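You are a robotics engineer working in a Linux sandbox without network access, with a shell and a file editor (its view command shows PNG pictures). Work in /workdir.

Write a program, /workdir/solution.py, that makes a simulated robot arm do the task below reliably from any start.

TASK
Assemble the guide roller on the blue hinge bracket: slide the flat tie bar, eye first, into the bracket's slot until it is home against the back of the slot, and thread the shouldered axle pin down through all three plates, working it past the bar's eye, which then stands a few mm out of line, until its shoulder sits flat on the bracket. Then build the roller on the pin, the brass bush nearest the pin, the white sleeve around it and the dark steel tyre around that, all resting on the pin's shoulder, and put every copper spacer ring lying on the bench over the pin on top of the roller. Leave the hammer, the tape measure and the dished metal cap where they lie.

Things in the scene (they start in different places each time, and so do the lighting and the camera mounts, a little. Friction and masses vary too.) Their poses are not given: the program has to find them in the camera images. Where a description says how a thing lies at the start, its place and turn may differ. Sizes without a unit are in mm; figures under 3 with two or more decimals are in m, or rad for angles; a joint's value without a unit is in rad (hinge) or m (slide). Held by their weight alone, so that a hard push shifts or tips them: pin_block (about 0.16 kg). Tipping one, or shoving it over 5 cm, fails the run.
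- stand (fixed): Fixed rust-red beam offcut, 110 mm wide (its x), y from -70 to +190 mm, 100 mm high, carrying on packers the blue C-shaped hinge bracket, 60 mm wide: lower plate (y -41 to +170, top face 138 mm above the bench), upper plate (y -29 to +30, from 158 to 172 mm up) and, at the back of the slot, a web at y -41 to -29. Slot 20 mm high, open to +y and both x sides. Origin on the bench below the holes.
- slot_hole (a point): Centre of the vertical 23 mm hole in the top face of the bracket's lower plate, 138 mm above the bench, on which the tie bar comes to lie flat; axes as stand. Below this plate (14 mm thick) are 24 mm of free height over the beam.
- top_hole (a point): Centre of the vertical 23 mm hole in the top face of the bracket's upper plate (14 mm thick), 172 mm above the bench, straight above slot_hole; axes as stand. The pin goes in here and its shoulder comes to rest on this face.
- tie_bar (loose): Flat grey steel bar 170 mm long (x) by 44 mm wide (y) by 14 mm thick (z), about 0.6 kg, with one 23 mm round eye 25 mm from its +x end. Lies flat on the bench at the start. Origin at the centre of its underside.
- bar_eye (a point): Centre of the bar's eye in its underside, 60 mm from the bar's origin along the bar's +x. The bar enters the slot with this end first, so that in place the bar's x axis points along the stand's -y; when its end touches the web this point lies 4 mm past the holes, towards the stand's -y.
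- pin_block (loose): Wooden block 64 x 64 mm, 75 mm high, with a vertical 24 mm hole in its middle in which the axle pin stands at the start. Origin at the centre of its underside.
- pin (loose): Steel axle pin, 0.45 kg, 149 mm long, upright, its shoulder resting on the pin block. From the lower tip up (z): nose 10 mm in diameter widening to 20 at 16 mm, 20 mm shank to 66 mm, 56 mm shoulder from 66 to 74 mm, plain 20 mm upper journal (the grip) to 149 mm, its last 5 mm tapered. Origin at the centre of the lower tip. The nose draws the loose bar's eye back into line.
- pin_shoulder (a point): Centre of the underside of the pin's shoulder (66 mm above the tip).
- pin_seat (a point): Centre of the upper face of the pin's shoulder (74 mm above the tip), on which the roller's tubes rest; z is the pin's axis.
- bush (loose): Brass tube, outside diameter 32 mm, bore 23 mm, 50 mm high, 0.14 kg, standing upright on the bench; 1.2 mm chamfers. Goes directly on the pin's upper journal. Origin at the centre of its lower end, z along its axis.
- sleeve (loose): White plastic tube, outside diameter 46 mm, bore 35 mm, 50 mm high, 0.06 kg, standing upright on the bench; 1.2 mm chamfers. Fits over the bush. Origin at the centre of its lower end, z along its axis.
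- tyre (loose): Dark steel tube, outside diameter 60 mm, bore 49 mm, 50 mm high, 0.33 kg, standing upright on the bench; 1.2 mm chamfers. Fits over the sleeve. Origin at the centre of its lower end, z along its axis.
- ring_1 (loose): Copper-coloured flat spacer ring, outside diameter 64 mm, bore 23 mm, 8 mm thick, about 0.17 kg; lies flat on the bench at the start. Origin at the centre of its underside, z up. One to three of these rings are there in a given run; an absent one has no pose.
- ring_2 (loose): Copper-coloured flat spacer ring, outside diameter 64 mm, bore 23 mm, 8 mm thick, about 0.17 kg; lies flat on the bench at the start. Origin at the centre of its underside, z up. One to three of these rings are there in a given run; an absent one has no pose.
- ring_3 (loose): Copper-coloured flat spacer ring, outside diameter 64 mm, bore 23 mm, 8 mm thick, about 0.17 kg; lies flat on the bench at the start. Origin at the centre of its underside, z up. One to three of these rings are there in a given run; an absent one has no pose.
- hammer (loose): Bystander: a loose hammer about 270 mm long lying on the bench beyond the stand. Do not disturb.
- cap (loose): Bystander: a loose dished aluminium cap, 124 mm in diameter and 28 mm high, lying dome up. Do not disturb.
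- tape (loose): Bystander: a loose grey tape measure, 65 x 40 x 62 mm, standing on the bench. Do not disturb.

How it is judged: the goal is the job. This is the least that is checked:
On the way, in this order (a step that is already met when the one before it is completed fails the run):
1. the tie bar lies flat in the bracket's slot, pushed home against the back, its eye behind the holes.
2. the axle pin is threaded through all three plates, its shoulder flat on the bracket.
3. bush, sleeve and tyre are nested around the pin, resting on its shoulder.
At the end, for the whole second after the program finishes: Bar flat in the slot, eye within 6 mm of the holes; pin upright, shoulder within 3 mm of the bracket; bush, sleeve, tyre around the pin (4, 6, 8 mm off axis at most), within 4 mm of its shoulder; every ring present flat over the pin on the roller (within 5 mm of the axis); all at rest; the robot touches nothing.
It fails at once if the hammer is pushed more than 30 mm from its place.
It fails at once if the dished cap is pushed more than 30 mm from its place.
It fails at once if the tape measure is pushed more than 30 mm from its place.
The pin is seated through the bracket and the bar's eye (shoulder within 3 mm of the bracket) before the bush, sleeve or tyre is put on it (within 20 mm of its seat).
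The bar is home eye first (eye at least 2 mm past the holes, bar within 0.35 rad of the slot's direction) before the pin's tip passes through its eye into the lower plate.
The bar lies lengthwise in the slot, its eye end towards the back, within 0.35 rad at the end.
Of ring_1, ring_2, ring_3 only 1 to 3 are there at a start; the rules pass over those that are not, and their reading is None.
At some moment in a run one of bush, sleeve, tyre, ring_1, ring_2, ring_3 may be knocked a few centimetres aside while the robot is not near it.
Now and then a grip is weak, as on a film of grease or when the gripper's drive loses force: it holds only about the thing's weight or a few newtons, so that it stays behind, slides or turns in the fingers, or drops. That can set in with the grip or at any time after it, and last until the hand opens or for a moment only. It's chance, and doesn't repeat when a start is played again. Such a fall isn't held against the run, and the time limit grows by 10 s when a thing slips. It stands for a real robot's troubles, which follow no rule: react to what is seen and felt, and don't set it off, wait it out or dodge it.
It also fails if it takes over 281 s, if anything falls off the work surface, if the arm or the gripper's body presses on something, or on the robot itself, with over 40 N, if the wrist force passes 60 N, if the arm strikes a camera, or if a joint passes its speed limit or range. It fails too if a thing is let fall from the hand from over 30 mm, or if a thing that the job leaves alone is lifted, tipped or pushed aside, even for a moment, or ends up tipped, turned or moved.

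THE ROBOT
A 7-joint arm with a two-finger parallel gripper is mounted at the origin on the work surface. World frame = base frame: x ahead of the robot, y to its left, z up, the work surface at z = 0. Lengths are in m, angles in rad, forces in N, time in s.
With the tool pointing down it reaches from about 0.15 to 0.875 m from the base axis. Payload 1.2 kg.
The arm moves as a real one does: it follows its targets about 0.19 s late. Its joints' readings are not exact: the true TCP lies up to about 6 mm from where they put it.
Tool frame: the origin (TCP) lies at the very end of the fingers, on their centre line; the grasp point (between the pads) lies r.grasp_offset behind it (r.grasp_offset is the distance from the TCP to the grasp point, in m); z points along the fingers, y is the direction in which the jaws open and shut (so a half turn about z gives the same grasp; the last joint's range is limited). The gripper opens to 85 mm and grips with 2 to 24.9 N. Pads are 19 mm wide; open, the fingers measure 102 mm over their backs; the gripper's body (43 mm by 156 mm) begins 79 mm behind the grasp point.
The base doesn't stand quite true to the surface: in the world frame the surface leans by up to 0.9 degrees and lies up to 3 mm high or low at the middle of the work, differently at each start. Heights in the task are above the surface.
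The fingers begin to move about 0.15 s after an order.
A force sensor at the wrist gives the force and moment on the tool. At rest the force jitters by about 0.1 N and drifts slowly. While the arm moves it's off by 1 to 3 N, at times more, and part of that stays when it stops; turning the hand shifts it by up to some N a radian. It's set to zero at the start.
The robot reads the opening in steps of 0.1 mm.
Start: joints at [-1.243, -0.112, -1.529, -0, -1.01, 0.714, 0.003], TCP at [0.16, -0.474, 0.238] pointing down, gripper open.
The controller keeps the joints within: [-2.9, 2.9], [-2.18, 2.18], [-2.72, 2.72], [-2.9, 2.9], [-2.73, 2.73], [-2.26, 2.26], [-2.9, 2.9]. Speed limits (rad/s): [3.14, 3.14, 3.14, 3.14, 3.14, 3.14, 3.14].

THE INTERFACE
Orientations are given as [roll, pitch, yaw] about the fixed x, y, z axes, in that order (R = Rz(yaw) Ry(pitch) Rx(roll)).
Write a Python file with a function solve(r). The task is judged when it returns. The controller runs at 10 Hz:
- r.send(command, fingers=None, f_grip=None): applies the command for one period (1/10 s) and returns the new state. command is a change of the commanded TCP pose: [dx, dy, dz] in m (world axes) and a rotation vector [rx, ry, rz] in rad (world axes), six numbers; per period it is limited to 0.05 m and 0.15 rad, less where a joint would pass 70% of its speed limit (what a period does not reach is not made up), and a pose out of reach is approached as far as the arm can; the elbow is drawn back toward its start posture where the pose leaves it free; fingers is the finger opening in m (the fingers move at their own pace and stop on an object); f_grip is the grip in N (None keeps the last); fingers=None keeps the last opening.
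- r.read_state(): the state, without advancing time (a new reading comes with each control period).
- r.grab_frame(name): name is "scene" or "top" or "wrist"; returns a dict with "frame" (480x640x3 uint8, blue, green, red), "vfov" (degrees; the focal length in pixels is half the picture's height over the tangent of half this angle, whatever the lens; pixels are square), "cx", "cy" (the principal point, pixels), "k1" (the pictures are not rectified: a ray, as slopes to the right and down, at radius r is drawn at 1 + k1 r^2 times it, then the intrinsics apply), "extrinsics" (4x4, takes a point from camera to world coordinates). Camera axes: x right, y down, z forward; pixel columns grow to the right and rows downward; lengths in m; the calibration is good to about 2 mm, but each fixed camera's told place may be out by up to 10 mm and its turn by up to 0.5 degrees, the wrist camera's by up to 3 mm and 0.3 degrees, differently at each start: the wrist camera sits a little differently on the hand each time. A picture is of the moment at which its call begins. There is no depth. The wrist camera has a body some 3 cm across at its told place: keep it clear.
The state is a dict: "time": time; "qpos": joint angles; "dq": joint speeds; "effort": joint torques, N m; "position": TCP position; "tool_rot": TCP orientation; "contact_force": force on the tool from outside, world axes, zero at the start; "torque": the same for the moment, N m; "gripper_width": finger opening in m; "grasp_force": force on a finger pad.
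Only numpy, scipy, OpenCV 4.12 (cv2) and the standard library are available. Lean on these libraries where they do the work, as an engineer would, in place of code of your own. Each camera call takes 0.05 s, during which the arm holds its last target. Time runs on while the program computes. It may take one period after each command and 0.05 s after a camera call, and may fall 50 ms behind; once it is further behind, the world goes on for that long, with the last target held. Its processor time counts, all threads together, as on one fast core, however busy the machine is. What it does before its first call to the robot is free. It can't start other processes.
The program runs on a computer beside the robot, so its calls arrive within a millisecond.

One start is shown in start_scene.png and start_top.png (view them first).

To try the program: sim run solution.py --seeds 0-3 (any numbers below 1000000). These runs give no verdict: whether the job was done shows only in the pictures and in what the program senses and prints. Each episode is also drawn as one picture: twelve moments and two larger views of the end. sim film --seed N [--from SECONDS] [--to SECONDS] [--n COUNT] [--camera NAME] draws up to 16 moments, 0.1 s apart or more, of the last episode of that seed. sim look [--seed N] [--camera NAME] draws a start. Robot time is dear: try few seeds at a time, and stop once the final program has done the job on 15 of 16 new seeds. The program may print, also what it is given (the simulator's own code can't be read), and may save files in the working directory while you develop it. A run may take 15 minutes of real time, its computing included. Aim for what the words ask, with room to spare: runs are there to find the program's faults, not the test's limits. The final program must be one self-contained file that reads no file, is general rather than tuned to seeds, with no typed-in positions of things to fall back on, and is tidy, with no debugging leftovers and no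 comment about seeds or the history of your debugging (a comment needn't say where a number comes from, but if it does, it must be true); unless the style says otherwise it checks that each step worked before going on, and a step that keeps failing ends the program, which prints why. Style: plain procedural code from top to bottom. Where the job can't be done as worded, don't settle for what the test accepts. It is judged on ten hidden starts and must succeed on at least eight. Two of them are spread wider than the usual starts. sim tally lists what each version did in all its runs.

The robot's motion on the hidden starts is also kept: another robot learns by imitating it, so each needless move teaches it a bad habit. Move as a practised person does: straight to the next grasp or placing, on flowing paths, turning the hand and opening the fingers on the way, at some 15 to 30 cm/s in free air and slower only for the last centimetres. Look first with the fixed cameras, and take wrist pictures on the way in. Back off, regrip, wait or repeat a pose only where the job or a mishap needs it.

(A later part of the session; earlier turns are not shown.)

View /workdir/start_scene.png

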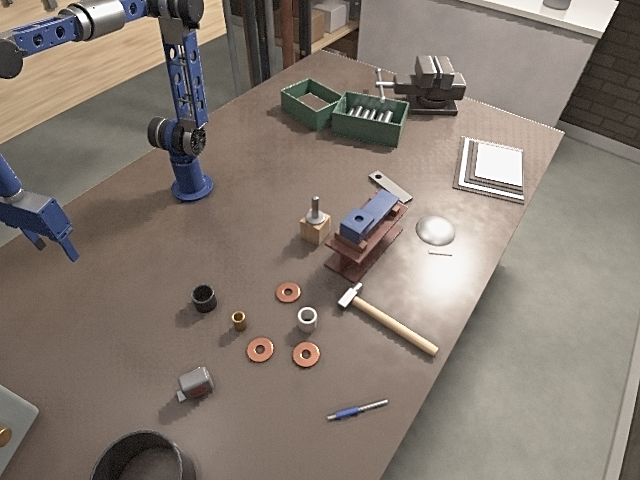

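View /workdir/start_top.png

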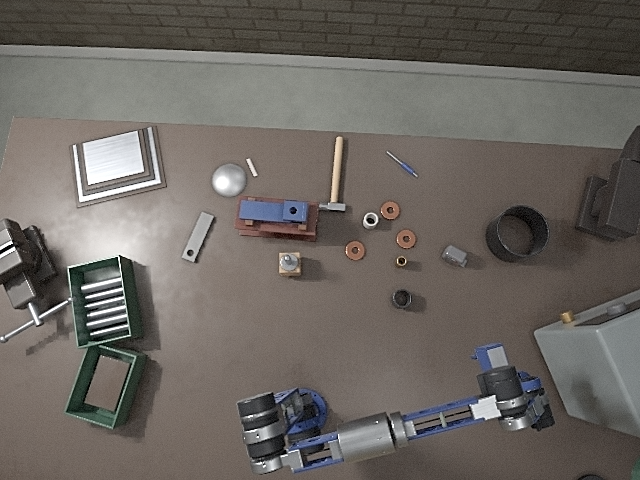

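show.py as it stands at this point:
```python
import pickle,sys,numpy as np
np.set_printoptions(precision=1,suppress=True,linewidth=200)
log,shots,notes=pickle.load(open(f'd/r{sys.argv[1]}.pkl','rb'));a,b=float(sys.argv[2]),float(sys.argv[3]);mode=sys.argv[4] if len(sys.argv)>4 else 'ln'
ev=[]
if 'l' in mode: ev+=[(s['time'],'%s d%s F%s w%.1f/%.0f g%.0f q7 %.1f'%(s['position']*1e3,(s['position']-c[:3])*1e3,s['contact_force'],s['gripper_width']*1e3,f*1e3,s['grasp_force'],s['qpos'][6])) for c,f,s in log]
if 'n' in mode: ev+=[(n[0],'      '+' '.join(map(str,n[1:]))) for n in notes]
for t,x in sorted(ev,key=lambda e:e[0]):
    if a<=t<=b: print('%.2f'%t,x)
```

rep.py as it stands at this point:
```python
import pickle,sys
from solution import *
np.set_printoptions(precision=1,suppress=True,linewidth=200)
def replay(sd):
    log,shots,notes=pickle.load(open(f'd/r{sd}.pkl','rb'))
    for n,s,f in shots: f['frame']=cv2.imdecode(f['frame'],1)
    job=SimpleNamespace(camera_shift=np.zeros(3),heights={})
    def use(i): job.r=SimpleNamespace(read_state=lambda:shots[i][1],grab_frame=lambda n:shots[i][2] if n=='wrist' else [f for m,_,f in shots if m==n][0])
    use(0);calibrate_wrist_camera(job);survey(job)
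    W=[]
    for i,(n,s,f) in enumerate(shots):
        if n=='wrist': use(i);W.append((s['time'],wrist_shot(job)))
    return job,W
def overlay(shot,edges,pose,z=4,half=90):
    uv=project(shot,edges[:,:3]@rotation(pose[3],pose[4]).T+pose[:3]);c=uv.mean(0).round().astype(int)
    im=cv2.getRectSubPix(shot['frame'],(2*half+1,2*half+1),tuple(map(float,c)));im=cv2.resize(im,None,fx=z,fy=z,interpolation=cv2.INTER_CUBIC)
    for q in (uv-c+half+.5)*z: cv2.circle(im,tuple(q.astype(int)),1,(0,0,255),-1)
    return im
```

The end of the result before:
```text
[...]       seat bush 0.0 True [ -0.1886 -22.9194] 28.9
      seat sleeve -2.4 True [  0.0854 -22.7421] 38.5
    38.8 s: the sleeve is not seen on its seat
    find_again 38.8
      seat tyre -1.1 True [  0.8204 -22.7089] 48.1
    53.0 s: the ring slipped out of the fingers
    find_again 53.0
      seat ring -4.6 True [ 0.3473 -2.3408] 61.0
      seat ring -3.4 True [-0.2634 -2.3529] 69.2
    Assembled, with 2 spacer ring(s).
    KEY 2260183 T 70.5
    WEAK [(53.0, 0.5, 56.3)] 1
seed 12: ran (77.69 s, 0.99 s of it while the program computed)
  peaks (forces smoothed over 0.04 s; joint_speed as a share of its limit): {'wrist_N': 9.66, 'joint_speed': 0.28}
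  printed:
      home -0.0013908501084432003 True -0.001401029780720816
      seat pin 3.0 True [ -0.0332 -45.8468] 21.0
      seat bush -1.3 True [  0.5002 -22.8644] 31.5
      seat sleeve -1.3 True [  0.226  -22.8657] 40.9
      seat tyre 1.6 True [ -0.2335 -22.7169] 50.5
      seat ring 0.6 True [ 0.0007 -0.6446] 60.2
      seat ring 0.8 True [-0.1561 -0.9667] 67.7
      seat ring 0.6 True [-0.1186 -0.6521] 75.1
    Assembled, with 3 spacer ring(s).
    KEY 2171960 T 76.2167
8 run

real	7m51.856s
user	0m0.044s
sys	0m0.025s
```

```bash
cd /workdir; python3 show.py 10 23.5 27.8; echo; python3 show.py 11 51.3 56;echo; python3 show.py 7 53 56;  python3 show.py 7 56 72 n; python3 show.py 9 43 50 n;python3 show.py 9 47 49.5 l; cat > a9.py <<'E'
from rep import *
I=[]
for sd,t0,k in((7,59.75,'ring'),(7,69.05,'ring'),(8,29.58,'bush'),(10,32.45,'bush'),(11,38.77,'sleeve'),(9,49.55,'tyre')):
  log,shots,notes=pickle.load(open(f'd/r{sd}.pkl','rb'))
  n,s,f=min(shots,key=lambda w:abs(w[1]['time']-t0)+(w[0]!='wrist'));I.append(cv2.resize(cv2.imdecode(f['frame'],1)[160:440,210:490],None,fx=2,fy=2))
cv2.imwrite('m.png',np.vstack([np.hstack(I[:3]),np.hstack(I[3:6])]))
E
python3 a9.py
```

View /workdir/m.png

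```text
23.54 [ 616.3 -251.7   36.4] d[-0.2  0.9 13.5] F[ 0.  -0.2  0.2] w54.0/54 g0 q7 1.0
23.64 [ 616.1 -251.6   28.5] d[-0.4  0.9  7.3] F[ 0.1 -0.5 -0.1] w54.0/54 g0 q7 1.0
23.74 [ 616.1 -251.7   24.3] d[-0.3  0.9  3.5] F[ 0.  -0.2 -0.4] w54.0/54 g0 q7 1.0
23.84 [ 616.3 -251.8   22.5] d[-0.1  0.8  1.7] F[-0.1 -0.2 -0.4] w54.0/0 g0 q7 1.0
23.94 [ 616.5 -251.8   21.9] d[0.  0.7 1.1] F[-0.1  0.1 -0.2] w51.2/0 g0 q7 1.0
24.04 [ 616.6 -251.7   21.8] d[0.2 0.8 1. ] F[-0.3 -0.3 -0. ] w39.9/0 g0 q7 1.0
24.14 [ 616.7 -251.6   21.7] d[0.3 0.9 0.9] F[-0.3 -0.   0.5] w30.7/0 g25 q7 1.0
24.24 [ 616.7 -251.6   21.7] d[0.3 0.9 0.9] F[-0.3 -0.1  0.6] w30.7/0 g25 q7 1.0
24.29       hand [   -0.9    -0.1   -22.9 -3141.6     0. ] 0.91
24.39 [ 616.7 -251.7   21.6] d[ 0.2  0.9 -0.9] F[-0.1 -0.1  0.5] w31.0/0 g7 q7 1.0
24.49 [ 616.6 -251.6   21.6] d[ 0.2  0.9 -5. ] F[ 0.1 -0.3  0.7] w31.0/0 g7 q7 1.0
24.59 [ 616.4 -251.4   21.5] d[ -0.    1.1 -13.7] F[ 0.6 -0.5  0.2] w31.0/0 g7 q7 1.0
24.64       hand [   -0.9    -0.1   -22.6 -3141.6     0. ] 0.84
24.74 [ 611.8 -249.6   26.6] d[ -4.8   1.2 -30.1] F[-0.1 -0.4 -1.5] w31.0/0 g7 q7 1.0
24.84 [ 612.6 -250.4   39.7] d[ -4.8  -7.6 -35.6] F[ 0.3 -0.3 -1.5] w30.9/0 g7 q7 1.0
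24.94 [ 614.3 -251.5   59.8] d[ -4.4 -22.6 -37. ] F[-0.3 -0.8 -0.2] w11.8/0 g0 q7 1.0
25.04 [ 617.  -243.    81.1] d[ -1.6 -14.2 -17.2] F[-0.8 -1.3  0.3] w1.5/54 g0 q7 1.0
25.14 [ 620.3 -229.4   94.8] d[ 1.6 -0.5 -7.9] F[ 0.9  1.8 -0.2] w3.3/54 g0 q7 1.1
25.24 [ 619.3 -227.3  100.1] d[  0.6   1.5 -10. ] F[ 0.  -0.2 -0.3] w14.6/54 g0 q7 1.0
25.34 [ 618.3 -226.7  104.9] d[ -0.4   2.2 -11. ] F[-0.  -0.  -0.7] w27.4/54 g0 q7 1.1
25.44 [ 618.4 -227.2  111.1] d[-0.3  1.7 -7.7] F[-0.  -0.3 -0.1] w40.3/54 g0 q7 1.1
25.54 [ 618.7 -227.3  116.1] d[ 0.   1.5 -3.9] F[ 0.4 -0.2 -0.5] w51.5/54 g0 q7 1.1
25.64 [ 618.7 -227.5  118.8] d[-0.   1.4 -1.2] F[ 0.1 -0.1 -0.3] w53.7/54 g0 q7 1.1
25.74 [ 618.5 -227.9  119.9] d[-0.2  0.9 -0.1] F[-0.5 -0.4 -0.4] w54.0/54 g0 q7 1.1
25.84 [ 618.3 -228.2  120.1] d[-0.4  0.6  0.1] F[-0.2 -0.  -0.2] w54.0/54 g0 q7 1.1
25.89       bush [ 614.4 -250.2   -1.2    0.     0. ]
25.99       bush [ 614.4 -250.1   -1.2    0.     0. ]
26.09 [ 618.2 -228.7  120.3] d[-0.1  2.3  2.7] F[-0.2  0.1 -0.2] w54.0/54 g0 q7 1.1
26.14       bush [ 614.5 -250.3   -0.9    0.     0. ]
26.24 [ 617.9 -230.3  120.3] d[ 1.1  7.8 10.9] F[-0.4  0.3 -0.4] w54.0/54 g0 q7 1.0
26.29       bush [ 614.5 -250.3   -0.9    0.     0. ]
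26.39 [ 619.8 -237.1  118. ] d[ 4.9 11.3 26.6] F[ 0.1 -0.4  0.5] w54.0/54 g0 q7 1.0
26.44       bush [ 614.4 -250.4   -0.9    0.     0. ]
26.54 [ 616.3 -245.8  101. ] d[ 1.9  4.5 34.2] F[ 0.2 -0.4  0.3] w54.0/54 g0 q7 1.0
26.59       bush [ 614.2 -250.4   -0.9    0.     0. ]
26.69 [ 613.5 -254.8   76.6] d[-0.8 -4.5 29.7] F[ 0.  -1.4 -0. ] w54.0/54 g0 q7 1.0
26.74       bush [ 613.9 -250.4   -0.9    0.     0. ]
26.84 [ 613.2 -251.    54.5] d[-0.9 -0.6 21.9] F[-0.4 -0.  -0.7] w54.0/54 g0 q7 1.0
26.94 [ 614.2 -249.2   43.1] d[ 0.2  1.2 16.8] F[-0.4 -0.1 -0.2] w54.0/54 g0 q7 1.0
27.04 [ 614.  -248.4   33.2] d[ 0.1  2.  10.5] F[-0.3 -0.7 -0.2] w54.0/54 g0 q7 1.0
27.14 [ 613.6 -249.    27. ] d[-0.3  1.3  5.9] F[ 0.1 -0.3 -0.1] w54.0/54 g0 q7 1.0
27.24 [ 613.6 -249.5   23.8] d[-0.3  0.9  2.7] F[-0.2 -0.2 -0.5] w54.0/54 g0 q7 1.0
27.34 [ 613.8 -249.7   22.5] d[-0.1  0.7  1.4] F[-0.2 -0.1 -0. ] w54.0/0 g0 q7 1.0
27.44 [ 613.9 -249.7   22.1] d[0.  0.7 1. ] F[-0.3  0.  -0.1] w51.2/0 g0 q7 1.0
27.54 [ 614.  -249.6   21.9] d[0.1 0.7 0.9] F[-0.2 -0.   0. ] w39.9/0 g0 q7 1.0
27.64 [ 614.  -249.5   21.9] d[0.1 0.8 0.8] F[-0.5  0.1  0.6] w30.7/0 g25 q7 1.0
27.74 [ 614.  -249.5   21.9] d[0.1 0.9 0.8] F[-0.1 -0.   0.6] w30.7/0 g25 q7 1.0
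27.79       hand [   -0.9    -0.1   -22.8 -3141.6     0. ] 0.85

51.30       ring [ 490.9 -377.1   -3.3    0.     0. ]
51.40 [ 492.4 -372.9   67.2] d[ 1.2  3.9 32.5] F[0.2 0.4 0.8] w84.6/85 g0 q7 -2.0
51.45       ring [ 491.  -376.2   -4.     0.     0. ]
51.55 [ 492.8 -377.    46.1] d[ 1.8 -0.8 29.2] F[-0.9  0.7  0.1] w84.6/85 g0 q7 -2.1
51.60       ring [ 490.4 -375.4   -4.4    0.     0. ]
51.70 [ 492.2 -376.6   25. ] d[ 1.5 -1.1 20.3] F[ 0.2  0.8 -0.1] w84.6/85 g0 q7 -2.1
51.80 [ 491.5 -376.1   14.5] d[ 1.  -0.9 14.7] F[-0.2  0.  -0.2] w84.6/85 g0 q7 -2.1
51.90 [ 490.5 -375.3    5.9] d[ 0.  -0.2  8.1] F[-0.6  0.3  0. ] w84.6/85 g0 q7 -2.1
52.00 [ 490.2 -375.1    1.1] d[-0.2 -0.1  4.1] F[-0.   0.6  0.2] w84.6/85 g0 q7 -2.1
52.10 [ 490.2 -375.1   -1. ] d[-0.2 -0.1  2. ] F[-0.2  0.5  0.2] w84.6/0 g0 q7 -2.1
52.20 [ 490.2 -375.1   -1.8] d[-0.2 -0.1  1.2] F[0.2 0.4 0.3] w81.8/0 g0 q7 -2.1
52.30 [ 490.2 -375.2   -2. ] d[-0.2 -0.2  1. ] F[0.2 0.3 0.5] w70.5/0 g0 q7 -2.1
52.40 [ 490.3 -375.3   -2.1] d[-0.1 -0.3  0.9] F[0.2 0.6 0.3] w62.1/0 g25 q7 -2.1
52.50 [ 490.3 -375.3   -2.2] d[-0.1 -0.3  0.8] F[0.3 0.6 0.7] w62.1/0 g25 q7 -2.1
52.55       hand [    0.3     0.1    -1.2 -3141.6     0. ] 0.77
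52.65 [ 490.2 -375.3   -2.2] d[-0.2 -0.3 -0.9] F[-0.   0.6  0.6] w61.4/0 g20 q7 -2.1
52.75 [ 490.2 -375.3   -2.2] d[-0.2 -0.3 -5. ] F[0.3 0.1 0.5] w61.4/0 g20 q7 -2.1
52.85 [ 488.9 -374.3   -2.3] d[ -1.5   0.7 -13.6] F[ 0.5 -0.2 -0.1] w61.4/0 g20 q7 -2.1
52.90       hand [    0.3     0.1    -1.3 -3141.6    20.5] 0.74
53.00 [ 485.8 -371.4    4.2] d[ -5.    1.2 -27.5] F[-0.8  3.2  0.5] w56.3/0 g1 q7 -2.0
53.10 [ 488.5 -372.4   17.2] d[ -2.4   0.1 -16.2] F[-0.1  0.4  0. ] w30.2/85 g0 q7 -2.0
53.20 [ 490.2 -372.5   27.9] d[-0.6  0.  -9.7] F[-0.8  0.3  0.6] w20.1/85 g0 q7 -2.0
53.30 [ 490.9 -371.9   34.1] d[ -0.    0.6 -12.1] F[-0.4  0.5  0. ] w31.4/85 g0 q7 -2.0
53.40 [ 490.1 -370.7   40.2] d[ -0.8   1.8 -19.4] F[-0.4  0.7  0.3] w44.2/85 g0 q7 -2.0
53.50 [ 490.4 -370.8   50.3] d[ -0.4   1.7 -25.3] F[-0.6  0.5 -0.1] w57.1/85 g0 q7 -2.0
53.60 [ 491.1 -371.4   64.3] d[  0.2   1.1 -25. ] F[-0.2  0.5  0.1] w70.1/85 g0 q7 -2.0
53.70 [ 491.7 -372.1   79. ] d[  0.8   0.4 -21.4] F[-0.2  0.8  0.9] w81.7/85 g0 q7 -2.0
53.80 [ 491.6 -372.4   92. ] d[  0.7   0.1 -17.1] F[-0.4  0.8  0.6] w84.3/85 g0 q7 -2.0
53.90 [ 491.2 -372.5  102.3] d[  0.3   0.  -12.9] F[0.3 0.6 0.2] w84.6/85 g0 q7 -2.0
54.00 [ 490.8 -372.5  110.2] d[-0.   0.  -8.4] F[0.2 0.8 0.4] w84.6/85 g0 q7 -2.0
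54.10 [ 490.6 -372.5  115.4] d[-0.2  0.  -4.6] F[-0.  -0.2  0.7] w84.6/85 g0 q7 -2.0
54.20 [ 490.4 -372.5  118.5] d[-0.4  0.1 -1.5] F[0.3 0.3 0.4] w84.6/85 g0 q7 -2.0
54.30 [ 490.3 -372.4  119.7] d[-0.5  0.1 -0.3] F[ 0.1  0.8 -0. ] w84.6/85 g0 q7 -2.0
54.40 [ 490.3 -372.4  120. ] d[-0.6  0.2 -0. ] F[-0.1  0.8 -0. ] w84.6/85 g0 q7 -2.0
54.45       ring [ 482.2 -371.6   -3.1    0.     0. ]
54.55       ring [ 482.2 -371.6   -3.2    0.     0. ]
54.65 [ 490.3 -372.4  120.3] d[ 0.  -0.1  2.7] F[-0.1  0.5 -0. ] w84.6/85 g0 q7 -2.0
54.70       ring [ 482.3 -371.6   -3.1    0.     0. ]
54.80 [ 490.8 -372.8  120.4] d[ 2.5 -0.8 13.6] F[0.2 0.5 0.2] w84.6/85 g0 q7 -2.0
54.85       ring [ 482.4 -371.7   -3.1    0.     0. ]
54.95 [ 489.6 -372.4  113.7] d[ 5.1 -0.8 28.8] F[-0.1  0.3  0.4] w84.6/85 g0 q7 -2.0
55.00       ring [ 481.8 -371.3   -3.6    0.     0. ]
55.10 [ 487.2 -371.8   95.9] d[ 5.1 -0.7 39.1] F[-0.4  0.4  0.5] w84.6/85 g0 q7 -2.1
55.15       ring [ 481.9 -371.4   -4.4    0.     0. ]
55.25 [ 483.6 -370.8   68.5] d[ 1.6  0.2 35. ] F[ 0.1  0.7 -0.3] w84.6/85 g0 q7 -2.1
55.30       ring [ 481.6 -371.1   -4.5    0.     0. ]
55.40 [ 482.1 -371.6   42.9] d[ 0.4 -0.7 27. ] F[-0.1 -0.2 -0.2] w84.6/85 g0 q7 -2.1
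55.45       ring [ 481.8 -371.4   -4.5    0.     0. ]
55.55 [ 480.5 -372.1   23.1] d[-1.3 -1.1 19.2] F[-0.2  0.2  0.4] w84.6/85 g0 q7 -2.1
55.65 [ 479.5 -372.5   13.1] d[-2.3 -1.5 14. ] F[0.4 0.7 0.4] w84.6/85 g0 q7 -2.1
55.75 [ 480.  -372.5    4.9] d[-1.8 -1.5  7.7] F[0.3 0.5 0.5] w84.6/85 g0 q7 -2.1
55.85 [ 480.5 -372.3    0.4] d[-1.2 -1.3  3.8] F[-0.2  0.7 -0. ] w84.6/85 g0 q7 -2.1
55.95 [ 480.9 -372.    -1.6] d[-0.9 -1.   1.8] F[-0.   0.2  0. ] w84.6/0 g0 q7 -2.1

53.08 [ 532.1 -287.6  116.4] d[ 8.9 47.  23.9] F[-0.8  0.9  0.1] w84.6/85 g0 q7 -2.0
53.13       ring [ 512.4 -385.5   -6.7    0.     0. ]
53.23 [ 522.7 -321.6   99.8] d[ 5.6 40.7 19.6] F[-0.5 -0.6 -1.3] w84.6/85 g0 q7 -2.0
53.28       ring [ 511.9 -385.    -6.7    0.     0. ]
53.38 [ 515.6 -354.2   86.9] d[ 2.5 25.6 19.9] F[ 0.3 -0.1  0.1] w84.6/85 g0 q7 -2.1
53.43       ring [ 511.4 -384.5   -6.5    0.     0. ]
53.53 [ 512.1 -374.4   73.3] d[ 0.3  9.4 28.4] F[-0.9 -0.4  0.2] w84.6/85 g0 q7 -2.1
53.58       ring [ 511.1 -384.3   -6.5    0.     0. ]
53.68 [ 513.4 -383.8   56.1] d[ 2.   0.3 32.4] F[-0.6 -0.9 -0.3] w84.6/85 g0 q7 -2.1
53.73       ring [ 511.  -384.3   -6.6    0.     0. ]
53.83 [ 512.3 -383.6   33.8] d[ 1.2  0.4 25.6] F[-0.7 -0.4  0.1] w84.6/85 g0 q7 -2.1
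53.93 [ 512.8 -382.1   20.5] d[ 1.7  2.  19.4] F[-0.4  0.2  0.5] w84.6/85 g0 q7 -2.1
54.03 [ 514.1 -380.8    9.2] d[ 3.1  3.3 12.8] F[ 0.   0.6 -0.2] w84.6/85 g0 q7 -2.1
54.13 [ 511.3 -381.3    1.8] d[0.4 2.8 7.1] F[-0.9 -0.  -0.1] w84.6/85 g0 q7 -2.1
54.23 [ 511.5 -381.9   -2.3] d[0.5 2.2 3.5] F[-0.2  0.1 -0.5] w84.6/85 g0 q7 -2.1
54.33 [ 511.2 -382.9   -4. ] d[0.2 1.2 1.8] F[-0.5 -0.3 -0.4] w84.6/0 g0 q7 -2.1
54.43 [ 511.4 -383.8   -4.6] d[0.4 0.3 1.2] F[-0.2  0.1 -0.1] w81.8/0 g0 q7 -2.1
54.53 [ 511.7 -384.6   -4.7] d[ 0.7 -0.5  1.1] F[-0.7  0.2  0.3] w70.5/0 g0 q7 -2.1
54.63 [ 511.6 -384.7   -4.7] d[ 0.6 -0.6  1.1] F[-0.6  0.1  0.7] w62.0/0 g25 q7 -2.1
54.73 [ 511.6 -384.7   -4.7] d[ 0.6 -0.6  1.1] F[-0.4 -0.1  0.9] w62.0/0 g25 q7 -2.1
54.78       hand [   -0.5     0.2    -1.4 -3141.6     0. ] 0.74
54.88 [ 511.5 -384.7   -4.7] d[ 0.6 -0.6 -0.6] F[-0.4 -0.   1.5] w62.0/0 g25 q7 -2.1
54.98 [ 511.6 -384.7   -4.7] d[ 0.6 -0.6 -4.8] F[ 0.2 -0.7  0.8] w62.0/0 g25 q7 -2.1
55.08 [ 509.9 -383.6   -4.6] d[ -1.1   0.4 -13.1] F[-0.1 -0.8  1.3] w61.8/0 g26 q7 -2.1
55.13       hand [   -0.5     0.2    -1.3 -3141.6    21. ] 0.77
55.23 [ 504.1 -379.3   -0.9] d[ -7.4   2.3 -29.3] F[-0.8  0.  -2.5] w61.8/0 g25 q7 -2.1
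55.33 [ 507.4 -381.6   11.5] d[ -5.9  -8.2 -27.4] F[-0.1 -0.4 -2.2] w61.8/0 g25 q7 -2.1
55.43 [ 509.  -380.6   27.7] d[ -7.8 -23.4 -20.9] F[-0.4 -0.3 -2.2] w61.8/0 g25 q7 -2.1
55.53 [ 510.  -372.6   40.9] d[-11.5 -36.9 -19.2] F[-0.7  0.1 -2.6] w61.6/0 g25 q7 -2.1
55.58       hand [   -0.5     0.2     0.2 -3141.6   -45.5] 0.73
55.68 [ 522.6 -344.1   59.3] d[ -6.4 -43.5 -19.4] F[-0.3 -0.5 -1.6] w61.3/0 g25 q7 -2.1
55.78 [ 527.3 -321.    69.7] d[ -6.7 -43.7 -21.3] F[-0.2  0.1 -2.7] w61.3/0 g25 q7 -2.0
55.88 [ 531.4 -295.6   83.2] d[ -7.7 -41.7 -20.2] F[-0.1 -0.6 -1.5] w61.3/0 g25 q7 -2.0
55.98 [ 539.  -270.    96.4] d[ -5.2 -39.4 -19.4] F[ 0.1  1.2 -0.5] w61.3/0 g25 q7 -1.9
56.03       hand [   -0.5     0.2     2.6 -3141.6   -92.2] 0.63
56.48       hand [   -0.5     0.2     2.9 -3141.6   -72.6] 0.58
56.93       hand [   -0.5     0.2     2.7 -3141.6   -82.7] 0.57
57.38       hand [   -0.5     0.2     2.2 -3141.6   -76.5] 0.7
59.83       ring [622.3 127.2 229.5   0.    0. ]
61.38       ring [622.  128.  232.1   0.    0. ]
62.23       ring [ 563.1 -160.8   -8.2    0.     0. ]
62.38       ring [ 562.9 -159.3   -6.8    0.     0. ]
62.53       ring [ 562.5 -158.5   -6.     0.     0. ]
62.68       ring [ 562.2 -157.3   -4.7    0.     0. ]
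62.83       ring [ 561.8 -156.8   -4.3    0.     0. ]
62.98       ring [ 561.4 -156.1   -3.8    0.     0. ]
63.13       ring [ 560.9 -155.7   -3.6    0.     0. ]
63.28       ring [ 560.5 -155.2   -3.2    0.     0. ]
63.43       ring [ 560.3 -155.    -3.3    0.     0. ]
63.58       ring [ 560.1 -154.9   -3.5    0.     0. ]
63.73       ring [ 560.1 -154.8   -3.3    0.     0. ]
64.68       hand [    0.1     0.3    -1.4 -3141.6     0. ] 0.73
65.03       hand [    0.1     0.3    -1.8 -3141.6    24.1] 0.82
65.48       hand [    0.1     0.3    -2.6 -3141.6    10.6] 0.76
65.93       hand [    0.1     0.3    -2.5 -3141.6   -19.9] 0.8
66.38       hand [    0.1     0.3    -3.  -3141.6    10.7] 0.8
69.13       ring [622.3 129.3 237.8   0.    0. ]
70.68       ring [622.2 129.7 240.    0.    0. ]
43.05       tyre [ 331.7 -365.6    4.5    0.     0. ]
44.00       hand [    0.2    -1.1   -22.8 -3141.6     0. ] 0.55
44.35       hand [    0.2    -1.1   -23.2 -3141.6     0. ] 0.49
44.80       hand [    0.2    -1.1   -23.3 -3141.6     0. ] 0.46
45.25       hand [    0.2    -1.1   -23.3 -3141.6     0. ] 0.42
45.25       hand [    0.2    -1.1   -29.9 -3141.6     0. ] 0.32
45.25       hand [    0.2    -1.1   -34.1 -3141.6     0. ] 0.17
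45.25       hand [    0.2    -1.1   -36.4 -3141.6     0. ] 0.16
45.70       hand [    0.2    -1.1   -22.9 -3141.6     0. ] 0.48
46.15       hand [    0.2    -1.1   -23.3 -3141.6     0. ] 0.51
46.60       hand [    0.2    -1.1   -22.9 -3141.6     0. ] 0.55
49.65       tyre [555.4 112.3 176.9   0.    0. ]
47.00 [547.9 103.1 298.8] d[-5.3 -6.6 10.1] F[-0.9 -0.9 -3.9] w59.1/0 g25 q7 1.7
47.10 [550.1 108.6 294.3] d[-3.4 -1.7 11.9] F[-0.1 -0.7 -3.9] w59.1/0 g25 q7 1.7
47.20 [552.4 110.7 291. ] d[-1.1  0.3 12.9] F[-0.2 -0.2 -1.3] w58.7/0 g25 q7 1.7
47.30 [553.9 111.  284.9] d[0.4 0.6 7.2] F[-0.1 -0.3 -3.6] w58.7/0 g25 q7 1.7
47.40 [553.3 110.7 280.8] d[-0.2  0.2  7.7] F[-0.3 -0.1 -3.7] w58.7/0 g25 q7 1.7
47.50 [552.5 110.2 277.1] d[-1.  -0.3 10.9] F[-0.4 -0.6 -3.5] w58.7/0 g25 q7 1.7
47.60 [553.6 110.  271.5] d[ 0.1 -0.4 13.3] F[-0.1 -0.3 -3.4] w58.7/0 g25 q7 1.7
47.70 [553.2 109.5 264. ] d[-0.4 -1.  11.6] F[-0.7  0.  -3.8] w58.7/0 g25 q7 1.7
47.80 [553.1 108.9 257. ] d[-0.4 -1.6  8. ] F[-0.2 -0.1 -3.9] w58.7/0 g25 q7 1.7
47.90 [553.6 108.4 252.1] d[ 0.1 -2.1  6.6] F[-0.3 -0.6 -3.6] w58.7/0 g25 q7 1.7
48.00 [553.5 108.3 248. ] d[-0.  -2.1  6.1] F[-0.  -0.6 -3.5] w58.7/0 g25 q7 1.7
48.10 [553.4 109.2 244.4] d[-0.1 -1.3  6. ] F[-0.3  0.1 -3.6] w58.7/0 g25 q7 1.7
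48.20 [553.3 109.9 241. ] d[-0.2 -0.6  6.5] F[-0.4 -0.3 -3.5] w58.7/0 g25 q7 1.7
48.30 [553.3 110.3 237.3] d[-0.2 -0.2  8.4] F[-0.5  0.2 -3.5] w58.7/0 g25 q7 1.7
48.40 [553.3 110.6 232.9] d[-0.2  0.1 11.8] F[-0.4 -0.1 -3.5] w58.7/0 g25 q7 1.7
48.50 [553.3 110.7 227. ] d[-0.2  0.2 13. ] F[-0.   0.1 -3.5] w58.7/0 g25 q7 1.7
48.60 [553.  110.7 220.4] d[-0.5  0.2 11.1] F[-0.2 -0.1 -3.5] w58.7/0 g25 q7 1.7
48.70 [552.9 110.6 214.9] d[-0.6  0.2  8.6] F[-0.5 -0.2 -4.5] w58.7/0 g25 q7 1.7
48.80 [553.  110.7 211. ] d[-0.6  0.2  6.7] F[-0.5 -0.5 -4. ] w58.7/0 g25 q7 1.7
48.90 [553.1 110.7 208.4] d[-0.5  0.2  5.5] F[-0.4 -0.5 -3.8] w58.7/0 g25 q7 1.7
49.00 [553.2 110.8 206.7] d[-0.3  0.3  5.2] F[-1.  -0.1 -0.3] w58.7/0 g25 q7 1.7
49.10 [553.3 110.8 206.6] d[-0.3  0.4  6.5] F[-1.6 -0.2  4.6] w58.7/0 g25 q7 1.7
49.20 [553.3 110.9 206.5] d[-0.3  0.4  7.8] F[-2.7 -0.5  8.6] w58.7/0 g25 q7 1.7
49.30 [553.3 110.9 206.5] d[-0.3  0.4 -1. ] F[-3.1 -0.6 10.6] w58.7/0 g25 q7 1.7
49.40 [553.3 110.9 206.6] d[-0.3  0.4 -1. ] F[-2.4 -0.6  6.3] w58.7/76 g25 q7 1.7
49.50 [554.3 111.  206.3] d[ 0.8  0.6 -1.2] F[-0.4  0.  -0.4] w61.4/76 g0 q7 1.7
```

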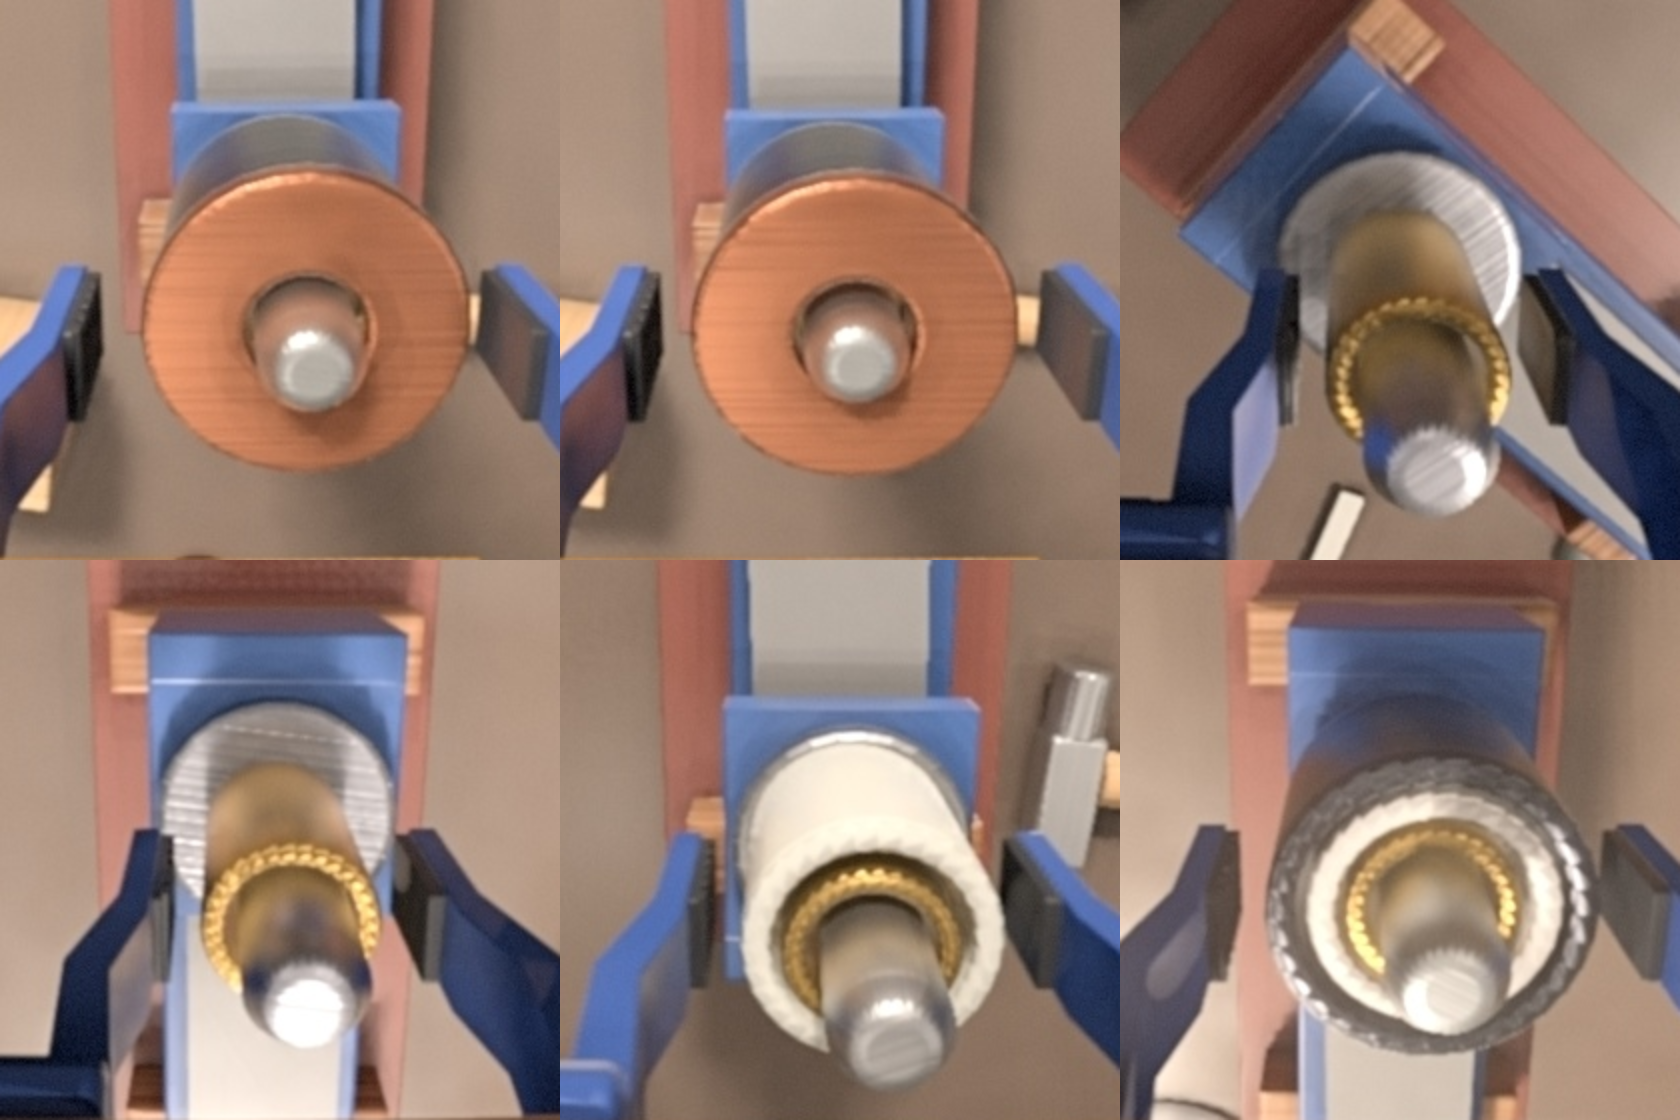

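```bash
cd /workdir; cat > a10.py <<'E'
from rep import *
for sd in range(1,13):
  job,W=replay(sd)
  # release shots: first shot after holding with width opened
  rel=[];ring=[]
  for (t0,a),(t,s) in zip(W,W[1:]):
    for k in ('pin',*TUBES,'ring'):
      if abs(a['width']-WIDTH[k]+.001)<.0015 and s['width']>a['width']+.003 and s['hand'][2,3]>.17 and a['hand'][2,3]>.2 and t-t0>1: rel.append((k,s))
  o=f'{sd} '
  for k,s in rel:
    h=s['hand'][:3,3];z=h[2]-GRIP_Z[k]-.001
    if k not in TUBES: continue
    o+=' | '+k
    for kk,dz in((k,0),(k,.016),({'bush':'sleeve','sleeve':'tyre'}.get(k),0)):
      if kk is None: continue
      pose=np.array([*h[:2],z+dz,0,0]);load=(.01,.01,.075+z-h[2],.052+z+dz-h[2])
      F=[fit_edges(s,EDGES[kk],g,(0,1),(7,4,3,2),load) for g in [pose]+search_edges(s,EDGES[kk],pose,.004)]
      p,q=max(F,key=lambda f:f[1]);o+=' %.2f/%.1f/%d'%(q,np.hypot(*(p-pose)[:2])*1e3,has_colour(s,kk,p))
  print(o)
  H=[(t,in_hand_frame(s)) for t,s in W if .060<s['width']<.063]
  if sd in(6,7,11):
    for t,h in H:
      print('   %.1f'%t,*[(fit_edges(h,EDGES['ring'],[0,0,-.001,0,0],fr,(8,4,2))[0]*1e3)[[0,2,4]] for fr in((0,1),(0,1,2),(0,1,2,4),(0,1,4))])
E
python3 a10.py; python3 show.py 11 60 61.3 l;python3 show.py 7 68 69 l
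```

```text
1  | bush 0.00/0.0/1 0.31/1.6/1 0.26/0.9/0 | sleeve 0.64/1.0/1 0.36/5.8/1 0.25/1.5/0 | tyre 0.62/1.4/1 0.38/0.4/0
2  | bush 0.00/0.6/1 0.46/3.9/1 0.31/1.3/1 | sleeve 0.75/0.8/1 0.38/4.1/1 0.20/1.9/1 | tyre 0.82/0.5/1 0.40/4.6/0
3  | bush 0.45/1.7/1 0.26/1.2/0 0.29/1.3/0 | sleeve 0.60/0.7/1 0.34/6.4/1 0.27/2.2/1 | tyre 0.61/0.2/1 0.36/5.0/1
4  | bush 0.00/0.0/1 0.33/4.0/1 0.26/1.2/0 | sleeve 0.78/0.9/1 0.32/1.2/1 0.26/1.3/1 | tyre 0.71/0.7/1 0.35/0.6/1
5  | bush 0.00/0.0/1 0.40/2.0/1 0.24/0.8/0 | sleeve 0.49/0.3/1 0.30/6.3/1 0.21/1.4/0 | tyre 0.75/0.9/1 0.30/4.5/0
6  | bush 0.63/1.6/1 0.30/1.6/0 0.38/1.7/0 | sleeve 0.54/1.2/1 0.34/2.6/0 0.21/1.2/1 | tyre 0.62/1.4/1 0.37/4.6/0
   38.8 [ 0.4 -1.   0. ] [0.1 0.  0. ] [-0.4  0.8 22.1] [ 0.5 -1.  -5.5]
   38.9 [-0.1 -1.   0. ] [-0.3 -0.1  0. ] [ -0.2   0.1 -23.2] [  0.5  -1.  -43.2]
   39.1 [-0.3 -1.   0. ] [-2.1  2.8  0. ] [   3.3   -5.5 -184.3] [  0.3  -1.  -83.5]
   39.2 [ 0.3 -1.   0. ] [ 0.1 -0.6  0. ] [ 0.2 -0.9 -6.6] [ 0.3 -1.  -8.9]
   39.4 [-1.6 -1.   0. ] [-2.2  3.2  0. ] [ -1.7   2.  -11.2] [   0.2   -1.  -144.4]
   39.5 [ 0.3 -1.   0. ] [-1.3  1.2  0. ] [-1.8  3.7 50.8] [  0.6  -1.  -86.6]
   39.7 [-0.1 -1.   0. ] [-1.7  5.8  0. ] [ -1.    4.2 -38.7] [   1.3   -1.  -121.7]
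   51.0 [-0.3 -1.   0. ] [-0.2 -1.3  0. ] [-0.8 -0.2 23.1] [-0.4 -1.  10.5]
   51.3 [-0.3 -1.   0. ] [-0.2 -1.4  0. ] [-0.7 -0.4 22. ] [-0.4 -1.  13.1]
   51.8 [-0.3 -1.   0. ] [ 0.1 -2.3  0. ] [-0.5 -1.2 24.3] [-0.6 -1.  29.3]
   52.2 [-0.4 -1.   0. ] [ 0.1 -2.2  0. ] [-1.1 -0.4 44.9] [-0.7 -1.  34.3]
   52.7 [-0.7 -1.   0. ] [ 0.  -2.3  0. ] [-1.2 -0.  49.1] [-0.8 -1.  33.7]
   53.1 [-0.9 -1.   0. ] [ 0.1 -2.6  0. ] [-1.2 -0.1 47.6] [-0.8 -1.  34.4]
   59.0 [ 0.1 -1.   0. ] [ 0.2 -1.3  0. ] [-0.2 -0.7 16.8] [-0.  -1.  12.7]
   59.3 [ 0.1 -1.   0. ] [ 0.2 -1.3  0. ] [-0.1 -0.7 14.5] [-0.  -1.  11.1]
   59.8 [-0. -1.  0.] [ 0.8 -3.1  0. ] [ 0.5 -2.4 11.7] [-0.3 -1.  34.1]
   60.2 [-0.1 -1.   0. ] [ 0.7 -2.9  0. ] [-0.2 -1.2 30.9] [-0.3 -1.  32.5]
   60.7 [-0.5 -1.   0. ] [ 0.8 -3.3  0. ] [ 0.3 -2.2 20.1] [-0.3 -1.  37.5]
   66.4 [-0.3 -1.   0. ] [-0.  -1.6  0. ] [-0.3 -1.  12.6] [-0.3 -1.  13.6]
   66.7 [-0.2 -1.   0. ] [-0.1 -1.5  0. ] [-0.4 -0.9 13.7] [-0.3 -1.  11. ]
   67.2 [-0.2 -1.   0. ] [ 0.3 -2.4  0. ] [-0.1 -1.8 16. ] [-0.5 -1.  26.9]
   67.6 [-0.8 -1.   0. ] [-0.2 -1.9  0. ] [-1.3  0.4 46.2] [-0.6 -1.  24. ]
   68.1 [-0.5 -1.   0. ] [ 0.2 -2.5  0. ] [-0.6 -0.9 28.9] [-0.5 -1.  27.3]
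7  | bush 0.00/0.9/1 0.51/1.4/1 0.23/1.3/0 | sleeve 0.66/0.5/1 0.30/0.3/0 0.17/0.9/0 | tyre 0.70/0.9/1 0.29/0.5/0
   40.7 [ 0.2 -1.   0. ] [ 0.  -0.5  0. ] [   3.6   -6.6 -132.2] [  0.6  -1.  -41. ]
   41.1 [ 0.9 -1.   0. ] [ 3.3 -7.9  0. ] [  0.3  -8.1 235.6] [ -2.7  -1.  284.1]
   54.7 [-0.7 -1.   0. ] [-0.9 -0.5  0. ] [ -0.6  -1.1 -16.1] [ -0.7  -1.  -14.2]
   55.1 [-0.6 -1.   0. ] [-0.9 -0.4  0. ] [ -0.5  -1.2 -19.2] [ -0.6  -1.  -14.5]
   55.5 [ 0.6 -1.   0. ] [ 1.1 -2.6  0. ] [ 0.8 -1.9 13.2] [ 0.3 -1.  27.8]
   56.0 [ 2.1 -1.   0. ] [ 2. -1.  0.] [ 2.  -0.9  0.5] [ 2.1 -1.  -1.6]
   56.4 [ 2. -1.  0.] [ 1.9 -0.9  0. ] [ 2.  -1.1 -4.9] [ 2.  -1.  -4.1]
   56.9 [ 2. -1.  0.] [ 1.8 -0.7  0. ] [  2.   -1.1 -10.8] [ 2.  -1.  -8.1]
   57.3 [ 1.6 -1.   0. ] [ 1.8 -1.8  0. ] [ 1.5 -1.4 18.2] [ 1.2 -1.  32. ]
   64.6 [-0.1 -1.   0. ] [-0.2 -0.8  0. ] [  0.1  -1.5 -17.1] [-0.2 -1.  -9.8]
   65.0 [-0.4 -1.   0. ] [-0.4 -0.8  0. ] [-0.3 -1.2 -8.7] [-0.4 -1.  -5.3]
   65.4 [-0.7 -1.   0. ] [-0.4 -1.7  0. ] [-1.  -0.3 32.4] [-0.7 -1.  22.5]
   65.9 [-0.1 -1.   0. ] [-0.4 -0.3  0. ] [-1.2  0.2 60.4] [-0.7 -1.  42.1]
   66.3 [-0.8 -1.   0. ] [-0.1 -2.7  0. ] [-0.4 -1.9 15.5] [-0.9 -1.  33.9]
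8  | bush 0.39/2.5/1 0.31/1.3/1 0.33/1.3/0 | sleeve 0.87/1.1/1 0.31/1.1/0 0.14/2.0/1 | tyre 0.66/1.4/1 0.39/2.2/0
9  | bush 0.71/0.4/1 0.24/0.8/1 0.24/0.9/1 | sleeve 0.94/0.9/1 0.37/5.7/1 0.18/1.8/1 | tyre 0.43/0.5/1 0.39/3.5/0
10  | bush 0.88/1.1/1 0.28/0.6/0 0.33/1.8/1 | sleeve 0.20/1.9/1 0.15/1.1/1 0.25/0.5/1 | sleeve 0.87/0.7/1 0.46/6.4/1 0.31/2.2/1 | tyre 0.64/1.2/1 0.32/4.2/0
11  | bush 0.00/0.0/1 0.41/2.6/1 0.25/0.6/0 | sleeve 0.61/1.9/1 0.26/0.3/0 0.22/1.4/0 | tyre 0.66/1.5/1 0.32/1.6/0
   52.5 [ 0.2 -1.   0. ] [ 0.2 -0.9  0. ] [  0.7  -1.9 -30.4] [ 0.2 -1.  -9.9]
   52.9 [ 0.2 -1.   0. ] [-0.  -0.5  0. ] [  0.4  -1.5 -24.7] [  0.2  -1.  -14.9]
   56.4 [ 0.3 -1.   0. ] [-0.1 -0.2  0. ] [  0.3  -1.2 -25.1] [  0.2  -1.  -21. ]
   56.7 [ 0.2 -1.   0. ] [-0.1 -0.2  0. ] [  0.3  -1.1 -23.6] [  0.2  -1.  -21.5]
   57.1 [-0.2 -1.   0. ] [ 0.2 -1.8  0. ] [  1.1  -3.7 -41.3] [-0.2 -1.   5.4]
   57.6 [-0.5 -1.   0. ] [ 0.3 -2.5  0. ] [  1.   -3.8 -30.4] [-0.5 -1.  18.5]
   58.0 [-0.4 -1.   0. ] [ 0.3 -2.4  0. ] [  0.9  -3.6 -30.2] [-0.4 -1.  14.6]
   58.5 [-0.3 -1.   0. ] [ 0.2 -2.   0. ] [  0.8  -3.2 -29.2] [-0.3 -1.  10.3]
   65.0 [-0.4 -1.   0. ] [-0.2 -1.3  0. ] [  0.1  -2.1 -25.4] [-0.4 -1.  -4.4]
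   65.4 [-0.4 -1.   0. ] [-0.3 -1.2  0. ] [  0.1  -2.1 -26.3] [-0.4 -1.  -5. ]
   65.8 [-0.8 -1.   0. ] [-0.1 -2.5  0. ] [  1.1  -4.8 -63. ] [-0.8 -1.   5.2]
   66.3 [-1.1 -1.   0. ] [ 0.3 -3.5  0. ] [  0.5  -3.9 -11.4] [-0.9 -1.  43.2]
   66.8 [-1.2 -1.   0. ] [ 0.  -2.9  0. ] [-0.2 -2.5 11.9] [-1.  -1.  33.7]
   67.2 [-1. -1.  0.] [-0.2 -2.6  0. ] [  0.4  -3.7 -23.7] [-1.  -1.  16.7]
12  | bush 0.00/0.5/1 0.16/0.6/1 0.20/1.2/1 | sleeve 0.61/0.6/1 0.43/5.9/1 0.25/1.8/1 | tyre 0.43/1.4/1 0.42/2.1/0
60.05 [570.   27.1 237.5] d[-0.4 -1.   3.9] F[ 0.2 -0.3 -1.2] w61.3/0 g25 q7 -1.3
60.15 [570.   27.1 235.6] d[-0.4 -1.   3.4] F[-0.3 -0.2 -1.4] w61.3/0 g25 q7 -1.3
60.25 [570.   27.1 234. ] d[-0.4 -1.   3.2] F[-0.1 -0.1 -1.4] w61.3/0 g25 q7 -1.3
60.35 [570.   27.1 232.5] d[-0.4 -1.1  3.1] F[-0.2 -0.2 -1.4] w61.3/0 g25 q7 -1.3
60.45 [570.   27.1 231. ] d[-0.4 -1.1  3.1] F[-0.2 -0.2 -1.2] w61.3/0 g25 q7 -1.3
60.55 [570.   27.1 229.6] d[-0.3 -1.   3.1] F[ 0.1 -0.8 -1.1] w61.3/0 g25 q7 -1.3
60.65 [570.   27.3 228.3] d[-0.4 -0.8  3.1] F[-0.  -1.  -0.8] w61.3/0 g25 q7 -1.3
60.75 [570.   27.8 226.8] d[-0.4 -0.4  3.1] F[ 0.1 -0.8 -1.2] w61.3/0 g25 q7 -1.3
60.85 [570.   27.9 225.9] d[-0.4 -0.3  3.5] F[ 0.1 -1.1  1. ] w61.3/0 g25 q7 -1.3
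60.95 [570.1  28.1 225.7] d[-0.3 -0.   4.7] F[-0.7 -0.8  4.6] w61.3/0 g25 q7 -1.3
61.05 [570.3  28.8 224.6] d[-0.1  0.6 -2. ] F[-0.5 -0.3  4.5] w61.4/0 g25 q7 -1.3
61.15 [570.3  28.8 224.6] d[-0.   0.7 -2.1] F[-0.2 -0.2  3.3] w61.4/80 g25 q7 -1.3
61.25 [570.3  29.8 224.1] d[-0.1  1.6 -2.6] F[-0.2 -0.6 -0.2] w64.2/80 g0 q7 -1.3
68.08 [621.8 129.4 247.1] d[-0.2 -1.1  2.2] F[-0.8 -0.9 -1.6] w61.4/0 g25 q7 -1.3
68.18 [621.4 129.4 245.7] d[-0.6 -1.   2.2] F[-0.3 -0.6 -1.9] w61.4/0 g25 q7 -1.3
68.28 [621.5 129.4 244.2] d[-0.5 -1.   2.1] F[-0.3 -0.6 -2. ] w61.4/0 g25 q7 -1.3
68.38 [621.5 129.4 242.9] d[-0.5 -1.   2.2] F[-0.4 -0.6 -1.7] w61.4/0 g25 q7 -1.3
68.48 [621.5 129.4 241.5] d[-0.5 -1.   2.2] F[-0.9 -0.6 -1.6] w61.4/0 g25 q7 -1.3
68.58 [621.5 129.5 240.4] d[-0.5 -1.   2.5] F[-1.  -0.6  0.2] w61.3/0 g25 q7 -1.3
68.68 [621.7 129.5 240.4] d[-0.3 -1.   3.9] F[-1.4 -0.9  1.7] w61.3/0 g25 q7 -1.3
68.78 [621.8 129.5 240.3] d[-0.2 -0.9 -1.1] F[-1.3 -1.3  2.9] w61.4/0 g25 q7 -1.3
68.88 [621.9 129.5 240.3] d[-0.1 -0.9 -1.1] F[-1.4 -1.3  2.2] w61.4/80 g25 q7 -1.3
68.98 [621.8 130.6 240.1] d[-0.2  0.1 -1.3] F[-0.9  0.7  0.2] w64.2/80 g0 q7 -1.3
```

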